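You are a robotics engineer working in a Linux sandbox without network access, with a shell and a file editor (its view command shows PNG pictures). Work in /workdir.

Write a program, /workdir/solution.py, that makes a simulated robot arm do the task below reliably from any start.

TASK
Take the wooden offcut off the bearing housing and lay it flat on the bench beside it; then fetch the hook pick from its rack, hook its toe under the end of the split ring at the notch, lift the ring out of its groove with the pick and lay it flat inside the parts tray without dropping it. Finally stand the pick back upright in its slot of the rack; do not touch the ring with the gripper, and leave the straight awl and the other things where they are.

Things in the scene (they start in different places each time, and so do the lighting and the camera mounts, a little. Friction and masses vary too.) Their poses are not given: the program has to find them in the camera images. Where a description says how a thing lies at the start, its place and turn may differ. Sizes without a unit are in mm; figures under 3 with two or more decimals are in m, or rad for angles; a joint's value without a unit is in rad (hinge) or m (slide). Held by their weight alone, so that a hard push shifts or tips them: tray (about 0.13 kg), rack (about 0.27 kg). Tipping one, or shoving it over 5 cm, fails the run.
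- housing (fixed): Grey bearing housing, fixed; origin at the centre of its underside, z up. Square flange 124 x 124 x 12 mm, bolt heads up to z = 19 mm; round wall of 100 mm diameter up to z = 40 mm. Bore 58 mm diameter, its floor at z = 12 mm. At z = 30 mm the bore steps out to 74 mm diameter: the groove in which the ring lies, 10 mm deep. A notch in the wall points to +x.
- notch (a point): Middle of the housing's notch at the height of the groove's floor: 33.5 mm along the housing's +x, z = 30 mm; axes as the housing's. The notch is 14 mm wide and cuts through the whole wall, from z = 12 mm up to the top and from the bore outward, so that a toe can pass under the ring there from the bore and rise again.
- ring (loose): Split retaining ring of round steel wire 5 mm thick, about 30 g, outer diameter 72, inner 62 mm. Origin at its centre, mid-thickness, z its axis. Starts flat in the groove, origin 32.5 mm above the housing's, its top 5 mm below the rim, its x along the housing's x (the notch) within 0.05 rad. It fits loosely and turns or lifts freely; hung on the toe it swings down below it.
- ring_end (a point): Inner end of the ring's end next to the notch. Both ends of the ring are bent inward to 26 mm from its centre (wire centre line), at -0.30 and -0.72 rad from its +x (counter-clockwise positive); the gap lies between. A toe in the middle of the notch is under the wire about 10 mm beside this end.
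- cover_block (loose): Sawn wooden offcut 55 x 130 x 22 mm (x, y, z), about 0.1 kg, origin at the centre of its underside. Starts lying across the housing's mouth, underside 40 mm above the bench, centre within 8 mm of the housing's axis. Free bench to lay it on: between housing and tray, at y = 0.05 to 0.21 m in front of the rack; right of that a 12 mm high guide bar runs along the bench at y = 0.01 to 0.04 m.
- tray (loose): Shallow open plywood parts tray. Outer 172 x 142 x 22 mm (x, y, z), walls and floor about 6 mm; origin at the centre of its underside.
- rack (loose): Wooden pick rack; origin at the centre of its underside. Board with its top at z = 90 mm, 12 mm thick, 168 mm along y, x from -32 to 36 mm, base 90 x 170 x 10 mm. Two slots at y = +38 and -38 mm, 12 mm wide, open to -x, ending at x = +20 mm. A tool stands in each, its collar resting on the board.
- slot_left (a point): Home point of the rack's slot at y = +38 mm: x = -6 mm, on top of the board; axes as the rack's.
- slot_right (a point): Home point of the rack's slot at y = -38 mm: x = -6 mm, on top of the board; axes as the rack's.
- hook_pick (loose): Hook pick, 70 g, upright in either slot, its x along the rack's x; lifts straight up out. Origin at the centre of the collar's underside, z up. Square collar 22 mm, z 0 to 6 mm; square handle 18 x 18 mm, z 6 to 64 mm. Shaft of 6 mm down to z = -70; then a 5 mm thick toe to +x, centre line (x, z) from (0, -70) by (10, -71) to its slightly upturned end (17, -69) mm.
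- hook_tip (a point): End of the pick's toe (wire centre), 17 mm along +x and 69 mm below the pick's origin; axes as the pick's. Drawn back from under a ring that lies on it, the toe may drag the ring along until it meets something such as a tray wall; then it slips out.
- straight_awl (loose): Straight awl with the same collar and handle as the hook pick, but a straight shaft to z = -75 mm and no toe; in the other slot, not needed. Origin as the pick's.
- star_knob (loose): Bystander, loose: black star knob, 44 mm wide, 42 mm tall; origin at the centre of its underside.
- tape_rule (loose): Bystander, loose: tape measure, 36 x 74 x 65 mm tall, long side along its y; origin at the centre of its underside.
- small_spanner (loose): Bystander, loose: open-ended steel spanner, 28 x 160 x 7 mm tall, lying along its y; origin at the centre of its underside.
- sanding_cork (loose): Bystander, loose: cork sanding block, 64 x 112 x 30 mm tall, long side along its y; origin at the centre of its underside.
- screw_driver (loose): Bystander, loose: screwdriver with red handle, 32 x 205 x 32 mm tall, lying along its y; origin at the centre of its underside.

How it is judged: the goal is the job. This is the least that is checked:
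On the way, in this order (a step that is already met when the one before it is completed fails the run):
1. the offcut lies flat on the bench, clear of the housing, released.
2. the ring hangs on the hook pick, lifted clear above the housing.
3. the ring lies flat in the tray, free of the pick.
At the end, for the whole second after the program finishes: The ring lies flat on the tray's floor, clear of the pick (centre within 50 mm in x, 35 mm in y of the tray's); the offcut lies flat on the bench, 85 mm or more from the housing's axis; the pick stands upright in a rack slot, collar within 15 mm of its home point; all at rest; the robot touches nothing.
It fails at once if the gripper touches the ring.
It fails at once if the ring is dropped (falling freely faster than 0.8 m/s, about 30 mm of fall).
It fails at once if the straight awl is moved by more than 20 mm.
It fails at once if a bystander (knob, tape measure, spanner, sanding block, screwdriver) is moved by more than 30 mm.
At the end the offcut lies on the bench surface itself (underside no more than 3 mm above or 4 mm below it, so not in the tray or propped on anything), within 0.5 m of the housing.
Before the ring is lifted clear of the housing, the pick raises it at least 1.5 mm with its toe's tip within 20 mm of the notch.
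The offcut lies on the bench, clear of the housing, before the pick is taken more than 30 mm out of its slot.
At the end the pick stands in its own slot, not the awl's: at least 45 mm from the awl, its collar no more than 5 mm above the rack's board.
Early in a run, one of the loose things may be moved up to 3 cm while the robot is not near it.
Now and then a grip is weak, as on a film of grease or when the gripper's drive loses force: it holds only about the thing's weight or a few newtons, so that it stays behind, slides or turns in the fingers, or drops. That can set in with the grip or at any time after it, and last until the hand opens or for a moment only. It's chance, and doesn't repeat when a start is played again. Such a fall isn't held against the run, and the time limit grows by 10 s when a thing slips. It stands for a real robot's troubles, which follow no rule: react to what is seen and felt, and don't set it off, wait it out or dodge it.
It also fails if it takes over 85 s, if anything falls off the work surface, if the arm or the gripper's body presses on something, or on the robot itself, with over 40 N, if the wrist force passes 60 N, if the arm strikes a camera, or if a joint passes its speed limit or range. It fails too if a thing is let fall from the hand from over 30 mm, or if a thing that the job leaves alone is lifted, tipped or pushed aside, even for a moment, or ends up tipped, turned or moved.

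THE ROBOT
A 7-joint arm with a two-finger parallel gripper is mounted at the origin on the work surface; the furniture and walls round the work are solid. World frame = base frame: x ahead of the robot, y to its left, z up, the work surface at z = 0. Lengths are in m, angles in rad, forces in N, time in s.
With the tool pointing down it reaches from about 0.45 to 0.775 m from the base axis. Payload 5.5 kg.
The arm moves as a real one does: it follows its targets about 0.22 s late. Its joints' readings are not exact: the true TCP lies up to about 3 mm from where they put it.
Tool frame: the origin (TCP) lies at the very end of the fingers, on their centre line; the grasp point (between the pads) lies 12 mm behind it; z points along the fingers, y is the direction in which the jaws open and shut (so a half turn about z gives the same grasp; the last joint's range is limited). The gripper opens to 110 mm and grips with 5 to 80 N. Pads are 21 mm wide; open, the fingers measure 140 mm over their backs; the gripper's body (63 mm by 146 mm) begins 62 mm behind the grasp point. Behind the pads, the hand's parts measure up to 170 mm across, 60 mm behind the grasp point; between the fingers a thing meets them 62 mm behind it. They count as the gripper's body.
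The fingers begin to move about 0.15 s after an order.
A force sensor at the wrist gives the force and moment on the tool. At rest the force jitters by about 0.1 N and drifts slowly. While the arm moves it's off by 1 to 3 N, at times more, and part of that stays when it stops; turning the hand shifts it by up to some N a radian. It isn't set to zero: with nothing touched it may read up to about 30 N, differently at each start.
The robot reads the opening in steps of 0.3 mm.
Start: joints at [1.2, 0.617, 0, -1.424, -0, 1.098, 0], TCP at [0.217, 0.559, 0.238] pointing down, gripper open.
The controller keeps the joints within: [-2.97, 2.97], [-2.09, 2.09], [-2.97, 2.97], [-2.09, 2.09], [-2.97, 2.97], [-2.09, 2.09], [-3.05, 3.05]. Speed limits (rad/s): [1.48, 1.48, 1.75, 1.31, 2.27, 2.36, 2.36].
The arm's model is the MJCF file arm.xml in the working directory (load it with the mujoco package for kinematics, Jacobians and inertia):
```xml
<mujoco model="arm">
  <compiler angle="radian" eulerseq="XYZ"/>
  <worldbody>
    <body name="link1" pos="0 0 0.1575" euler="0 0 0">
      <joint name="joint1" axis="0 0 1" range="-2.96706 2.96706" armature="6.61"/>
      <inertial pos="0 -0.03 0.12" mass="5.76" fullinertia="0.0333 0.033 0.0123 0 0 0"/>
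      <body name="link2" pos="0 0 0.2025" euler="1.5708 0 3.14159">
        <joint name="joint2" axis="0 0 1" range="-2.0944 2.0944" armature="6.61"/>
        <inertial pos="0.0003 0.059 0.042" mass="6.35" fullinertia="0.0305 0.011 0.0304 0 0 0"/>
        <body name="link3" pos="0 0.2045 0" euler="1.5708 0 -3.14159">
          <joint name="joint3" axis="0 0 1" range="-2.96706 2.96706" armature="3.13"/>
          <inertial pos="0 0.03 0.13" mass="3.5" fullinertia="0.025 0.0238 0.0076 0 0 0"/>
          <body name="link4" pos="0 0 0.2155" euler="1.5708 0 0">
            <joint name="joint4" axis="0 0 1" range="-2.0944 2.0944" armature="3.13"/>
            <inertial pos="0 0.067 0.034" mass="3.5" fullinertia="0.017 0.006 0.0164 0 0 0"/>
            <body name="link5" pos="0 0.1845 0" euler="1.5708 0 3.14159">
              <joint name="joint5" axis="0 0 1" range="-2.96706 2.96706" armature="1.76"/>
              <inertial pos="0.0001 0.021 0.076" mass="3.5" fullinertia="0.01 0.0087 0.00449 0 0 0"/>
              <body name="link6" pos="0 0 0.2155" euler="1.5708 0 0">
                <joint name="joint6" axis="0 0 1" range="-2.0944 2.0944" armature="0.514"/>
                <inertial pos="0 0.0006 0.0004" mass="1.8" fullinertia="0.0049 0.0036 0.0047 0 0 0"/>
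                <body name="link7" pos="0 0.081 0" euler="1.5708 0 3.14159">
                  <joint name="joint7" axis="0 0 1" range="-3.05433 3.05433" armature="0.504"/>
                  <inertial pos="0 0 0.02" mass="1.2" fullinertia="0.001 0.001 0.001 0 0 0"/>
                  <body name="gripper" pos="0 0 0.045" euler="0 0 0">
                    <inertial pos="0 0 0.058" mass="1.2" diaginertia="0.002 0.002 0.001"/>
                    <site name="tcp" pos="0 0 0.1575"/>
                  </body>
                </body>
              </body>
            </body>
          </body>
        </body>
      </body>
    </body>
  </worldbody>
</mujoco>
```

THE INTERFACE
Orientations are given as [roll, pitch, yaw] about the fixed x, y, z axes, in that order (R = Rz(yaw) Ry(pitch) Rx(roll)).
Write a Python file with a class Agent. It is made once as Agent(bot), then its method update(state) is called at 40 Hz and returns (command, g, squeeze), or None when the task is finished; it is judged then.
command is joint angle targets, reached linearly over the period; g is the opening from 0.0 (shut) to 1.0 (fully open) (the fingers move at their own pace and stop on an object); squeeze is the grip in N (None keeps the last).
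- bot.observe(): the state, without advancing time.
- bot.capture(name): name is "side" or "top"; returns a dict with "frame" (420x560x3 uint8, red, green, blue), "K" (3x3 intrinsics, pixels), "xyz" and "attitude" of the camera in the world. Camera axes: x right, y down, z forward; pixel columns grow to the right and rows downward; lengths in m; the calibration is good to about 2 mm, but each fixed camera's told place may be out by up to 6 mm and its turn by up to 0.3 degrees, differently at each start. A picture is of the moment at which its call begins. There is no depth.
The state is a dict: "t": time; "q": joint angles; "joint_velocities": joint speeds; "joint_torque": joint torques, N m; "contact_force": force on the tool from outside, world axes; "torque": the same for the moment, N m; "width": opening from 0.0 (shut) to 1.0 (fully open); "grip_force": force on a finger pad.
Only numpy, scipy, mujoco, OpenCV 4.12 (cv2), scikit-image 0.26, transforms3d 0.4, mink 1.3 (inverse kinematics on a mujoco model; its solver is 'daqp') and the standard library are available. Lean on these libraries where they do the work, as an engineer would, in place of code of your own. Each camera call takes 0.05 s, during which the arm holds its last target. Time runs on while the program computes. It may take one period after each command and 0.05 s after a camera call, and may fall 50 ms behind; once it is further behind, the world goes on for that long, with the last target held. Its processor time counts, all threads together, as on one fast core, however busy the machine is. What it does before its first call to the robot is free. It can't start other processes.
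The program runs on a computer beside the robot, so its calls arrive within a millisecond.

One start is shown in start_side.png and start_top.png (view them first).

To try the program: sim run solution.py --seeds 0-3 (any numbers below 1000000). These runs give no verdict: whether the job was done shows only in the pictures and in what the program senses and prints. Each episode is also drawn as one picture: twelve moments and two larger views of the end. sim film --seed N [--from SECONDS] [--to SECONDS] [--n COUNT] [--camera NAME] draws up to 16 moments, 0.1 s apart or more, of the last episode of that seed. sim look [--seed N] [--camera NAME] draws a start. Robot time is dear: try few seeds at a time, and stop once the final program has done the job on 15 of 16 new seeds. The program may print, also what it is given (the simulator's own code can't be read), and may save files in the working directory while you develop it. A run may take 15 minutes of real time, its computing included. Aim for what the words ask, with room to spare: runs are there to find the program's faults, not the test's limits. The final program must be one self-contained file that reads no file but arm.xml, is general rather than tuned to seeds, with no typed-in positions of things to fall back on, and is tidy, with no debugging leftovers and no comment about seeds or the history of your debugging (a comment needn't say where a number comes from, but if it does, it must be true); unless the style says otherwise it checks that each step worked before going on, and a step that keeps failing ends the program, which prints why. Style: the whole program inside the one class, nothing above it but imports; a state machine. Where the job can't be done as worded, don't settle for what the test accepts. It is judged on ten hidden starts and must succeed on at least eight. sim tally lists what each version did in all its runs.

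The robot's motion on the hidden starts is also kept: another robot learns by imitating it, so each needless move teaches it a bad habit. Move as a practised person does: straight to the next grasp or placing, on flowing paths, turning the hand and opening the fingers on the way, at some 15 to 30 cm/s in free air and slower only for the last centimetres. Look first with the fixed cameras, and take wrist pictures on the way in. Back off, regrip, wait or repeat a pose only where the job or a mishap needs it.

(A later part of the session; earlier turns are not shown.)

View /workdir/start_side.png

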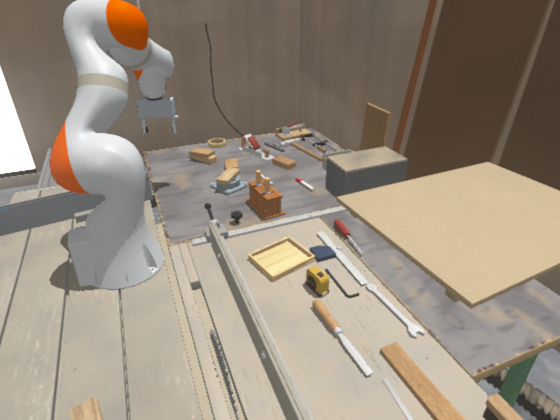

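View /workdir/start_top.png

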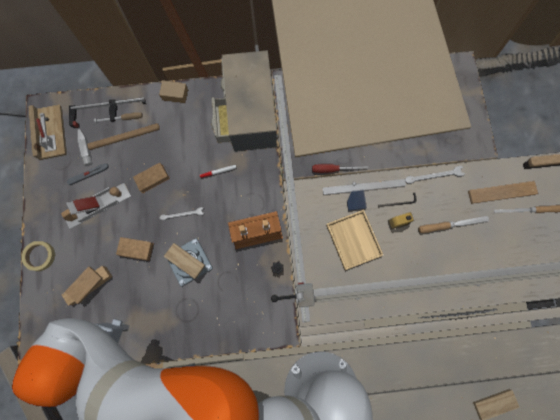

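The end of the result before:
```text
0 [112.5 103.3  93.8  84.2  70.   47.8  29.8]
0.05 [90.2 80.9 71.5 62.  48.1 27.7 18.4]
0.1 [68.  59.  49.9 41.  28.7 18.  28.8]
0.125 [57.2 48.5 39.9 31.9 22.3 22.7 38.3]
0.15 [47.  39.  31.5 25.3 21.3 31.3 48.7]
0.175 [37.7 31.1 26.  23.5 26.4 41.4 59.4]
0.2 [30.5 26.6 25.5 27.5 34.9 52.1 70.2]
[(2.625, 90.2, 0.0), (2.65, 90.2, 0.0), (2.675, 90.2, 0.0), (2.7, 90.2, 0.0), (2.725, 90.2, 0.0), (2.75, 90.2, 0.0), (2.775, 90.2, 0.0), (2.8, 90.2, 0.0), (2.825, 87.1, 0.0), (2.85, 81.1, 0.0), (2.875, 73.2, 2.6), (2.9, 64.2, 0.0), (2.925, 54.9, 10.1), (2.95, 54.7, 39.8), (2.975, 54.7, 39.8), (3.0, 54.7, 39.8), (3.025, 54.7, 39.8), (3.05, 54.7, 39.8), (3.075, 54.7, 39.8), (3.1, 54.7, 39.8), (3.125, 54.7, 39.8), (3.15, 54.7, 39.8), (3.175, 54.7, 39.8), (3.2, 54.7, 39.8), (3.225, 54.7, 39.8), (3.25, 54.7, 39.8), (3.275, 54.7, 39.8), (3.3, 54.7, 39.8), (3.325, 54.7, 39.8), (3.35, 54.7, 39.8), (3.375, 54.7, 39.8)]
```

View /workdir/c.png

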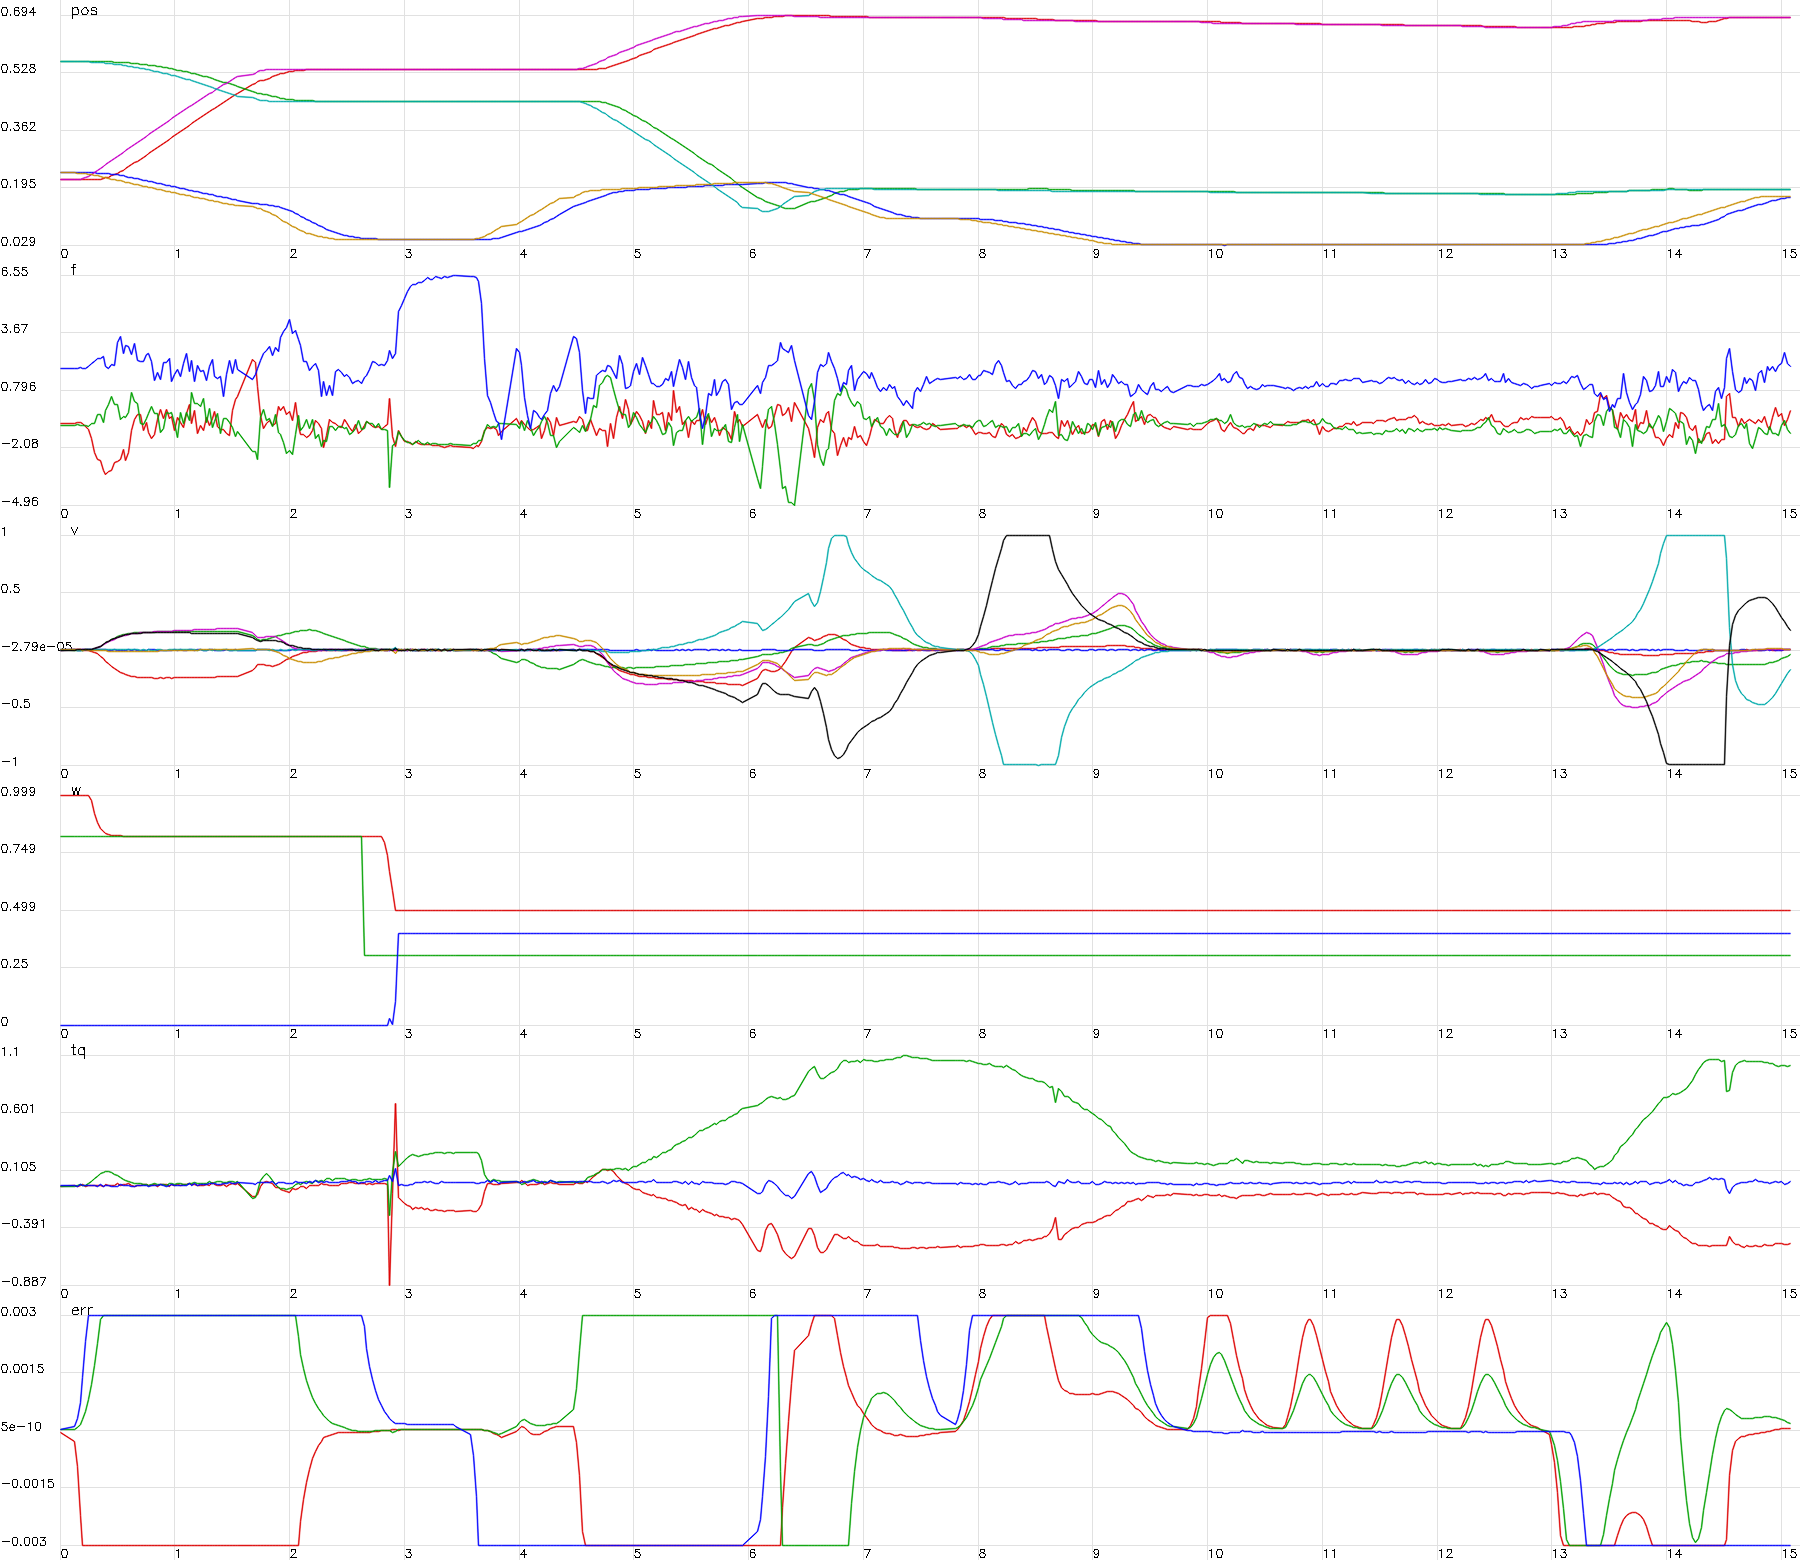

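```bash
cd /workdir; cat > ringsim.py <<'E'
import mujoco,numpy as np,sys
from scipy.spatial.transform import Rotation as Rot
def build(mu,mut,yaw):
    g=''
    def sector(r0,r1,z0,z1):
        s=''
        a0=np.arcsin(.007/r0);A=np.linspace(a0,2*np.pi-a0,25)
        for a,b in zip(A,A[1:]):
            m=(a+b)/2;r=(r0+r1)/2
            s+=f'<geom type="box" size="{(r1-r0)/2} {r0*np.tan((b-a)/2)*1.05} {(z1-z0)/2}" pos="{r*np.cos(m)} {r*np.sin(m)} {(z0+z1)/2}" euler="0 0 {m}"/>'
        return s
    g=sector(.029,.05,.012,.03)+sector(.037,.05,.03,.04)+'<geom type="box" size=".062 .062 .006" pos="0 0 .006"/>'
    A=np.linspace(-.3,2*np.pi-.72,23);P=[(.026*np.cos(A[0]),.026*np.sin(A[0]))]+[(.0335*np.cos(a),.0335*np.sin(a)) for a in A]+[(.026*np.cos(A[-1]),.026*np.sin(A[-1]))]
    ring=''.join(f'<geom type="capsule" size=".0025" fromto="{a[0]} {a[1]} 0 {b[0]} {b[1]} 0" mass="{.03*np.hypot(a[0]-b[0],a[1]-b[1])/.211}"/>' for a,b in zip(P,P[1:]))
    tray=f'<body pos="0 .3 0"><geom type="box" size=".086 .071 .003" pos="0 0 .003" friction="{mut}" priority="1"/>'+''.join(f'<geom type="box" size="{s}" pos="{p}"/>' for s,p in((".003 .071 .011",".083 0 .011"),(".003 .071 .011","-.083 0 .011"),(".086 .003 .011","0 .068 .011"),(".086 .003 .011","0 -.068 .011")))+'</body>'
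    return mujoco.MjModel.from_xml_string(f'''<mujoco><compiler angle="radian"/><option timestep=".001" cone="elliptic" impratio="5" integrator="implicitfast"/><default><geom friction="{mu}" solref=".005 1"/></default><worldbody><geom type="plane" size="1 1 1"/>{g}{tray}
    <body name="ring" pos="0 0 .0325" euler="0 0 {yaw}"><freejoint/>{ring}</body>
    <body name="m" mocap="true" pos="0 0 .1"/>
    <body name="pick" pos="0 0 .1"><freejoint/><inertial pos="0 0 0" mass="1" diaginertia=".01 .01 .01"/><geom type="capsule" size=".003" fromto="0 0 0 0 0 .07"/><geom type="capsule" size=".0025" fromto="0 0 0 .01 0 -.001"/><geom type="capsule" size=".0025" fromto=".01 0 -.001 .017 0 .001"/></body>
    </worldbody><equality><weld body1="m" body2="pick" solref=".01 1"/></equality></mujoco>''')
def run(legs,mu,mut,yaw,err,win=12,verbose=False):
    m=build(mu,mut,yaw);d=mujoco.MjData(m)
    aim=np.array([0,0,.1,0.]);trail=[aim]*win;cur=aim.copy();w=np.hanning(win+2)[1:-1];vmax=0;out=[];vz=0
    for L in legs:
        goal=np.array(L[:4],float)*[1e-3,1e-3,1e-3,np.pi/180];goal[:3]+=err
        n=int(np.ceil(max(np.linalg.norm((goal-aim)[:3])/L[4],abs(goal[3]-aim[3])/.7)/.025)) if L[4]>0 else int(-L[4]/.025)
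        a0=aim;sw=[];vm=0
        for i in range(n):
            aim=a0+(goal-a0)*(i+1)/n;trail=trail[1:]+[aim];tg=np.average(trail,0,w)
            for _ in range(25):
                cur+=(tg-cur)*.001/.12;d.mocap_pos[0]=cur[:3];d.mocap_quat[0]=[np.cos(cur[3]/2),0,-np.sin(cur[3]/2),0];mujoco.mj_step(m,d)
                vm=max(vm,-d.qvel[2])
            sw.append(d.qpos[:3]-cur[:3])
        vmax=max(vmax,vm)
        R=d.xmat[2].reshape(3,3);out.append((d.qpos[:3].copy(),R[:,2].copy(),cur.copy()))
        if verbose:print(L,'ring',(d.qpos[:3]*1e3).round(1),'axis',R[:,2].round(2),'rel',((d.qpos[:3]-cur[:3])*1e3).round(1),'swing',(np.ptp(sw[-20:],axis=0)*1e3).round(1),'vz %.2f'%vm,'t %.1f'%d.time)
    return out,vmax
def lift(t): return [(-4,1,22,0,.1),(-4,1,22,0,-.2),(25,1,22,0,.05),(25,1,22,0,-.2),(25,1,45,0,.05),(25,1,130,t,.09)]
if __name__=='__main__':
  for mu in(.3,.8):
   for t in(0,15):
    print(mu,t);run(lift(t)+[(25,1,130,t,-1),(-10,300,130,t,.2),(-10,300,130,t,-1)],mu,mu,0,np.zeros(3),verbose=True)
E
python ringsim.py
```

```text
0.3 0
(-4, 1, 22, 0, 0.1) ring [-0.   0.  32.5] axis [ 0. -0.  1.] rel [  2.8  -0.7 -13.3] swing [ 2.3  0.6 43.9] vz 0.01 t 0.8
(-4, 1, 22, 0, -0.2) ring [-0.   0.  32.5] axis [ 0. -0.  1.] rel [ 3.6 -0.9  3.5] swing [ 0.7  0.2 14.5] vz 0.00 t 1.0
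(25, 1, 22, 0, 0.05) ring [-0.   0.  32.5] axis [ 0. -0.  1.] rel [-13.3  -1.   10.5] swing [16.9  0.   2.4] vz 0.00 t 1.6
(25, 1, 22, 0, -0.2) ring [-0.   0.  32.5] axis [ 0. -0.  1.] rel [-21.6  -1.   10.5] swing [7.1 0.  0. ] vz 0.00 t 1.8
(25, 1, 45, 0, 0.05) ring [ 0.  -0.  34.6] axis [-0.06 -0.01  1.  ] rel [-24.9  -1.    1.2] swing [2.7 0.  9.3] vz 0.00 t 2.3
(25, 1, 130, 0, 0.09) ring [32.2  1.3 77.6] axis [-1.   -0.03 -0.05] rel [  7.2   0.3 -30.5] swing [23.6  1.5 10.3] vz 0.07 t 3.2
(25, 1, 130, 0, -1) ring [ 29.7   1.3 101. ] axis [-1.    0.03  0.03] rel [  4.7   0.3 -29. ] swing [3.6 0.4 0.1] vz 0.00 t 4.2
(-10, 300, 130, 0, 0.2) ring [  3.2 250.8 101.2] axis [-1.   -0.05 -0.05] rel [  7.6  -1.2 -28.8] swing [4.  6.1 0.2] vz 0.00 t 5.8
(-10, 300, 130, 0, -1) ring [ -4.  301.4 101. ] axis [-0.97  0.26  0.  ] rel [  6.    1.5 -29. ] swing [4.3 2.9 0.1] vz 0.00 t 6.8
0.3 15
(-4, 1, 22, 0, 0.1) ring [-0.   0.  32.5] axis [ 0. -0.  1.] rel [  2.8  -0.7 -13.3] swing [ 2.3  0.6 43.9] vz 0.01 t 0.8
(-4, 1, 22, 0, -0.2) ring [-0.   0.  32.5] axis [ 0. -0.  1.] rel [ 3.6 -0.9  3.5] swing [ 0.7  0.2 14.5] vz 0.00 t 1.0
(25, 1, 22, 0, 0.05) ring [-0.   0.  32.5] axis [ 0. -0.  1.] rel [-13.3  -1.   10.5] swing [16.9  0.   2.4] vz 0.00 t 1.6
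(25, 1, 22, 0, -0.2) ring [-0.   0.  32.5] axis [ 0. -0.  1.] rel [-21.6  -1.   10.5] swing [7.1 0.  0. ] vz 0.00 t 1.8
(25, 1, 45, 0, 0.05) ring [ 0.  -0.  34.6] axis [-0.06 -0.01  1.  ] rel [-24.9  -1.    1.2] swing [2.7 0.  9.3] vz 0.00 t 2.3
(25, 1, 130, 15, 0.09) ring [31.4  1.4 78.5] axis [-1.   -0.02 -0.05] rel [  6.4   0.4 -29.6] swing [23.   1.1  9.6] vz 0.08 t 3.2
(25, 1, 130, 15, -1) ring [ 29.    1.5 102.3] axis [-1.    0.08  0.01] rel [  4.    0.5 -27.7] swing [2.9 0.7 0.1] vz 0.00 t 4.2
(-10, 300, 130, 15, 0.2) ring [  2.  250.9 102.5] axis [-1.   -0.06 -0.06] rel [  6.4  -1.1 -27.5] swing [2.8 6.4 0.2] vz 0.00 t 5.8
(-10, 300, 130, 15, -1) ring [ -5.4 301.6 102.3] axis [-0.99  0.11 -0.01] rel [  4.6   1.6 -27.7] swing [1.2 3.3 0.1] vz 0.00 t 6.8
0.8 0
(-4, 1, 22, 0, 0.1) ring [-0.   0.  32.5] axis [ 0. -0.  1.] rel [  2.8  -0.7 -13.3] swing [ 2.3  0.6 43.9] vz 0.01 t 0.8
(-4, 1, 22, 0, -0.2) ring [-0.   0.  32.5] axis [ 0. -0.  1.] rel [ 3.6 -0.9  3.5] swing [ 0.7  0.2 14.5] vz 0.00 t 1.0
(25, 1, 22, 0, 0.05) ring [-0.   0.  32.5] axis [ 0. -0.  1.] rel [-13.3  -1.   10.5] swing [16.9  0.   2.4] vz 0.00 t 1.6
(25, 1, 22, 0, -0.2) ring [-0.   0.  32.5] axis [ 0. -0.  1.] rel [-21.6  -1.   10.5] swing [7.1 0.  0. ] vz 0.00 t 1.8
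(25, 1, 45, 0, 0.05) ring [-0.  -0.  34.6] axis [-0.06 -0.01  1.  ] rel [-24.9  -1.    1.2] swing [2.7 0.  9.3] vz 0.00 t 2.3
(25, 1, 130, 0, 0.09) ring [32.3  0.8 77.6] axis [-1.   -0.07 -0.05] rel [  7.3  -0.2 -30.5] swing [25.2  1.1 10.6] vz 0.08 t 3.2
(25, 1, 130, 0, -1) ring [ 29.2   0.5 101.1] axis [-0.97 -0.24  0.05] rel [  4.2  -0.5 -28.9] swing [3.1 1.3 0.1] vz 0.00 t 4.2
(-10, 300, 130, 0, 0.2) ring [  2.6 250.2 101.2] axis [-1.   -0.04 -0.03] rel [  7.   -1.8 -28.8] swing [2.1 5.7 0.1] vz 0.00 t 5.8
(-10, 300, 130, 0, -1) ring [ -4.8 300.9 101. ] axis [-0.95  0.3   0.03] rel [  5.2   0.9 -29. ] swing [1.9 2.  0. ] vz 0.00 t 6.8
0.8 15
(-4, 1, 22, 0, 0.1) ring [-0.   0.  32.5] axis [ 0. -0.  1.] rel [  2.8  -0.7 -13.3] swing [ 2.3  0.6 43.9] vz 0.01 t 0.8
(-4, 1, 22, 0, -0.2) ring [-0.   0.  32.5] axis [ 0. -0.  1.] rel [ 3.6 -0.9  3.5] swing [ 0.7  0.2 14.5] vz 0.00 t 1.0
(25, 1, 22, 0, 0.05) ring [-0.   0.  32.5] axis [ 0. -0.  1.] rel [-13.3  -1.   10.5] swing [16.9  0.   2.4] vz 0.00 t 1.6
(25, 1, 22, 0, -0.2) ring [-0.   0.  32.5] axis [ 0. -0.  1.] rel [-21.6  -1.   10.5] swing [7.1 0.  0. ] vz 0.00 t 1.8
(25, 1, 45, 0, 0.05) ring [-0.  -0.  34.6] axis [-0.06 -0.01  1.  ] rel [-24.9  -1.    1.2] swing [2.7 0.  9.3] vz 0.00 t 2.3
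(25, 1, 130, 15, 0.09) ring [30.9  1.1 78.5] axis [-1.   -0.04 -0.04] rel [  5.9   0.1 -29.5] swing [23.7  1.3  9.9] vz 0.07 t 3.2
(25, 1, 130, 15, -1) ring [ 29.2   1.1 102.4] axis [-1.    0.01  0.01] rel [  4.2   0.1 -27.6] swing [2.1 0.5 0.1] vz 0.00 t 4.2
(-10, 300, 130, 15, 0.2) ring [  1.4 250.1 102.5] axis [-1.   -0.02 -0.04] rel [  5.8  -1.8 -27.5] swing [2.3 6.4 0.2] vz 0.00 t 5.8
(-10, 300, 130, 15, -1) ring [ -5.4 300.9 102.3] axis [-1.    0.09 -0.01] rel [  4.6   1.  -27.7] swing [0.4 2.1 0. ] vz 0.00 t 6.8
```

```bash
cd /workdir; cat > r2.py <<'E'
from ringsim import *
from multiprocessing import Pool
def legs(t,x0=-62):
    L=lift(0)+[(x0-6,300,110,0,.2),(x0-6,300,76,0,.1),(x0-4,300,71,0,.05)]
    for ph in(70,50,30,10): L.append((x0-6+68*np.cos(np.radians(ph)),300,5+66*np.sin(np.radians(ph)) if ph>10 else 17,0 if ph>30 else t*(50-ph)/40,.09))
    z=13.5-.22*t
    L+=[(x0+61,300,z,t,.05),(x0+61,300,z,t,-.15),(x0+19,300,z,t,.07),(x0+19,300,z,t,-.15),(x0+19,300,60,0,.15),(x0+19,300,120,0,.2),(x0+19,300,120,0,-.5)]
    return L
def one(a):
    t,s=a;r=np.random.default_rng(s);mu,mut=r.uniform(.2,1.1,2);e=r.uniform(-1,1,3)*[.0025,.0025,.0025]
    o,v=run(legs(t),mu,mut,r.uniform(-.05,.05),e)
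    p,ax,_=o[-1];return t,round(mu,2),round(mut,2),(e*1e3).round(1),((p-[0,.3,0])*1e3).round(0),round(ax[2],2),round(v,2)
if __name__=='__main__':
    run(legs(0),.6,.6,0,np.zeros(3),verbose=True)
    for r in Pool(4).map(one,[(t,s) for t in(0,-15) for s in range(20)]):print(*r)
E
python r2.py
```

```text
(-4, 1, 22, 0, 0.1) ring [-0.   0.  32.5] axis [ 0. -0.  1.] rel [  2.8  -0.7 -13.3] swing [ 2.3  0.6 43.9] vz 0.01 t 0.8
(-4, 1, 22, 0, -0.2) ring [-0.   0.  32.5] axis [ 0. -0.  1.] rel [ 3.6 -0.9  3.5] swing [ 0.7  0.2 14.5] vz 0.00 t 1.0
(25, 1, 22, 0, 0.05) ring [-0.   0.  32.5] axis [ 0. -0.  1.] rel [-13.3  -1.   10.5] swing [16.9  0.   2.4] vz 0.00 t 1.6
(25, 1, 22, 0, -0.2) ring [-0.   0.  32.5] axis [ 0. -0.  1.] rel [-21.6  -1.   10.5] swing [7.1 0.  0. ] vz 0.00 t 1.8
(25, 1, 45, 0, 0.05) ring [-0.  -0.  34.6] axis [-0.06 -0.01  1.  ] rel [-24.9  -1.    1.2] swing [2.7 0.  9.3] vz 0.00 t 2.3
(25, 1, 130, 0, 0.09) ring [31.6  1.1 77.6] axis [-1.   -0.06 -0.03] rel [  6.6   0.1 -30.5] swing [24.   1.1 10.4] vz 0.08 t 3.2
(-68, 300, 110, 0, 0.2) ring [-46.8 253.1  84.6] axis [-0.98 -0.19 -0.02] rel [  6.7  -0.4 -28.5] swing [2.4 6.  0.2] vz 0.01 t 4.8
(-68, 300, 76, 0, 0.1) ring [-62.7 297.4  70.8] axis [-0.97 -0.23  0.05] rel [  4.1   1.2 -27.3] swing [3.6 3.9 1.2] vz 0.08 t 5.2
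(-66, 300, 71, 0, 0.05) ring [-61.  301.4  60.2] axis [-0.97 -0.23 -0.04] rel [  6.5   2.8 -27.2] swing [2.  1.  0.1] vz 0.09 t 5.3
(np.float64(-44.74263025385452), 300, np.float64(67.01971297186995), 0, 0.09) ring [-59.9 297.4  44.9] axis [-0.97 -0.21  0.1 ] rel [  2.1  -2.4 -28. ] swing [4.5 5.1 0.8] vz 0.09 t 5.5
(np.float64(-24.290442541315322), 300, np.float64(55.55893324585255), 0, 0.09) ring [-41.5 300.7  39.8] axis [-0.92 -0.2   0.34] rel [  1.1   0.7 -25.2] swing [2.8 2.6 3.2] vz 0.04 t 5.8
(np.float64(-9.110272542658166), 300, np.float64(37.99999999999999), 0.0, 0.09) ring [-30.6 300.9  34. ] axis [-0.76 -0.08  0.64] rel [ -7.3   0.9 -18.7] swing [7.6 0.2 6. ] vz 0.03 t 6.1
(np.float64(-1.0330727951698577), 300, 17, 0.0, 0.09) ring [-22.9 301.2  26.2] axis [-0.53  0.07  0.85] rel [-12.8   1.2 -10.3] swing [4.9 0.4 7.6] vz 0.04 t 6.3
(-1, 300, 13.5, 0, 0.05) ring [-21.1 300.9  23.3] axis [-0.45 -0.05  0.89] rel [-14.    0.9  -7.4] swing [0.7 0.2 2. ] vz 0.04 t 6.4
(-1, 300, 13.5, 0, -0.15) ring [-18.7 301.2  18.8] axis [-0.3   0.07  0.95] rel [-15.2   1.2  -3. ] swing [0.9 0.3 3.4] vz 0.04 t 6.5
(-43, 300, 13.5, 0, 0.07) ring [-16.  301.1   8.5] axis [-0.  0.  1.] rel [10.   1.1 -5.1] swing [25.3  0.2  5.3] vz 0.21 t 7.1
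(-43, 300, 13.5, 0, -0.15) ring [-16.  301.1   8.5] axis [-0.  0.  1.] rel [18.3  1.1 -5. ] swing [6.5 0.  0. ] vz 0.00 t 7.3
(-43, 300, 60, 0, 0.15) ring [-16.  301.1   8.5] axis [-0.  0.  1.] rel [ 26.3   1.1 -20.1] swing [ 6.7  0.  15. ] vz 0.00 t 7.6
(-43, 300, 120, 0, 0.2) ring [-16.  301.1   8.5] axis [-0.  0.  1.] rel [ 26.9   1.1 -64.6] swing [ 0.4  0.  41.6] vz 0.00 t 7.9
(-43, 300, 120, 0, -0.5) ring [-16.  301.1   8.5] axis [-0.  0.  1.] rel [  27.     1.1 -110.4] swing [ 0.   0.  41.2] vz 0.00 t 8.4
0 0.77 0.44 [-2.3 -2.4  1.6] [-11. -10.   8.] 1.0 0.58
0 0.66 1.06 [-1.8  2.2 -0.9] [-20.   3.   8.] 1.0 0.16
0 0.44 0.47 [ 1.6 -2.   0.5] [-13.  -2.   8.] 1.0 0.21
0 0.28 0.41 [ 1.5  0.4 -2. ] [-43.   1.   8.] 1.0 0.18
0 1.05 0.66 [ 2.4 -2.1  0.5] [-12.   1.   8.] 1.0 0.2
0 0.92 0.93 [ 0.1 -1.1 -2.2] [-25.  -1.   8.] 1.0 0.22
0 0.68 0.51 [-0.7 -0.6  2.4] [-5. -3.  8.] 1.0 0.6
0 0.76 1.01 [ 1.4 -1.4 -1. ] [-18.  -2.   8.] 1.0 0.18
0 0.49 1.09 [-0.9  1.4  1.8] [-3.  8.  8.] 1.0 0.53
0 0.98 0.46 [0.5 1.4 1.1] [-8. -2.  8.] 1.0 0.59
0 1.06 0.39 [ 1.6 -1.8  0.1] [-44.  -2.   8.] 1.0 0.21
0 0.32 0.65 [ 0.5 -2.4 -1.8] [-21.  -4.   8.] 1.0 0.21
0 0.43 1.05 [-1.6 -1.6 -0.8] [-22.  -2.   8.] 1.0 0.21
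0 0.98 0.97 [ 1.6 -1.2 -2.1] [-21.  -2.   8.] 1.0 0.18
0 0.95 0.52 [1.  1.8 0.7] [-10.   0.   8.] 1.0 0.56
0 0.82 0.93 [-0.8 -2.3  0.4] [-16.  -0.   8.] 1.0 0.25
0 0.71 0.59 [-2.  -0.8  0.6] [-12.  -3.   8.] 1.0 0.55
0 0.96 0.34 [ 0.3 -0.7 -1.4] [-44.  -1.   8.] 1.0 0.23
0 0.56 0.85 [-1.1 -2.1  2.3] [-1.  4.  8.] 1.0 0.51
0 0.58 1.03 [-1.1 -2.2 -0.9] [-21.  -2.   8.] 1.0 0.21
-15 0.77 0.44 [-2.3 -2.4  1.6] [-11. -10.   8.] 1.0 0.58
-15 0.66 1.06 [-1.8  2.2 -0.9] [-20.   3.   8.] 1.0 0.16
-15 0.44 0.47 [ 1.6 -2.   0.5] [-13.  -1.   8.] 1.0 0.2
-15 0.28 0.41 [ 1.5  0.4 -2. ] [-18.   1.   8.] 1.0 0.13
-15 1.05 0.66 [ 2.4 -2.1  0.5] [-12.   0.   8.] 1.0 0.24
-15 0.92 0.93 [ 0.1 -1.1 -2.2] [-19.  -2.   8.] 1.0 0.21
-15 0.68 0.51 [-0.7 -0.6  2.4] [-5. -3.  8.] 1.0 0.6
-15 0.76 1.01 [ 1.4 -1.4 -1. ] [-18.  -2.   8.] 1.0 0.17
-15 0.49 1.09 [-0.9  1.4  1.8] [-3.  8.  8.] 1.0 0.53
-15 0.98 0.46 [0.5 1.4 1.1] [-8. -2.  8.] 1.0 0.59
-15 1.06 0.39 [ 1.6 -1.8  0.1] [-44.  -2.   8.] 1.0 0.18
-15 0.32 0.65 [ 0.5 -2.4 -1.8] [-21.  -3.   8.] 1.0 0.21
-15 0.43 1.05 [-1.6 -1.6 -0.8] [-22.  -1.   8.] 1.0 0.15
-15 0.98 0.97 [ 1.6 -1.2 -2.1] [-17.  -2.   8.] 1.0 0.19
-15 0.95 0.52 [1.  1.8 0.7] [-9. -0.  8.] 1.0 0.57
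-15 0.82 0.93 [-0.8 -2.3  0.4] [-16.  -0.   8.] 1.0 0.12
-15 0.71 0.59 [-2.  -0.8  0.6] [-12.  -3.   8.] 1.0 0.55
-15 0.96 0.34 [ 0.3 -0.7 -1.4] [-44.  -1.   8.] 1.0 0.18
-15 0.56 0.85 [-1.1 -2.1  2.3] [-2.  4.  8.] 1.0 0.51
-15 0.58 1.03 [-1.1 -2.2 -0.9] [-21.  -2.   8.] 1.0 0.21
```

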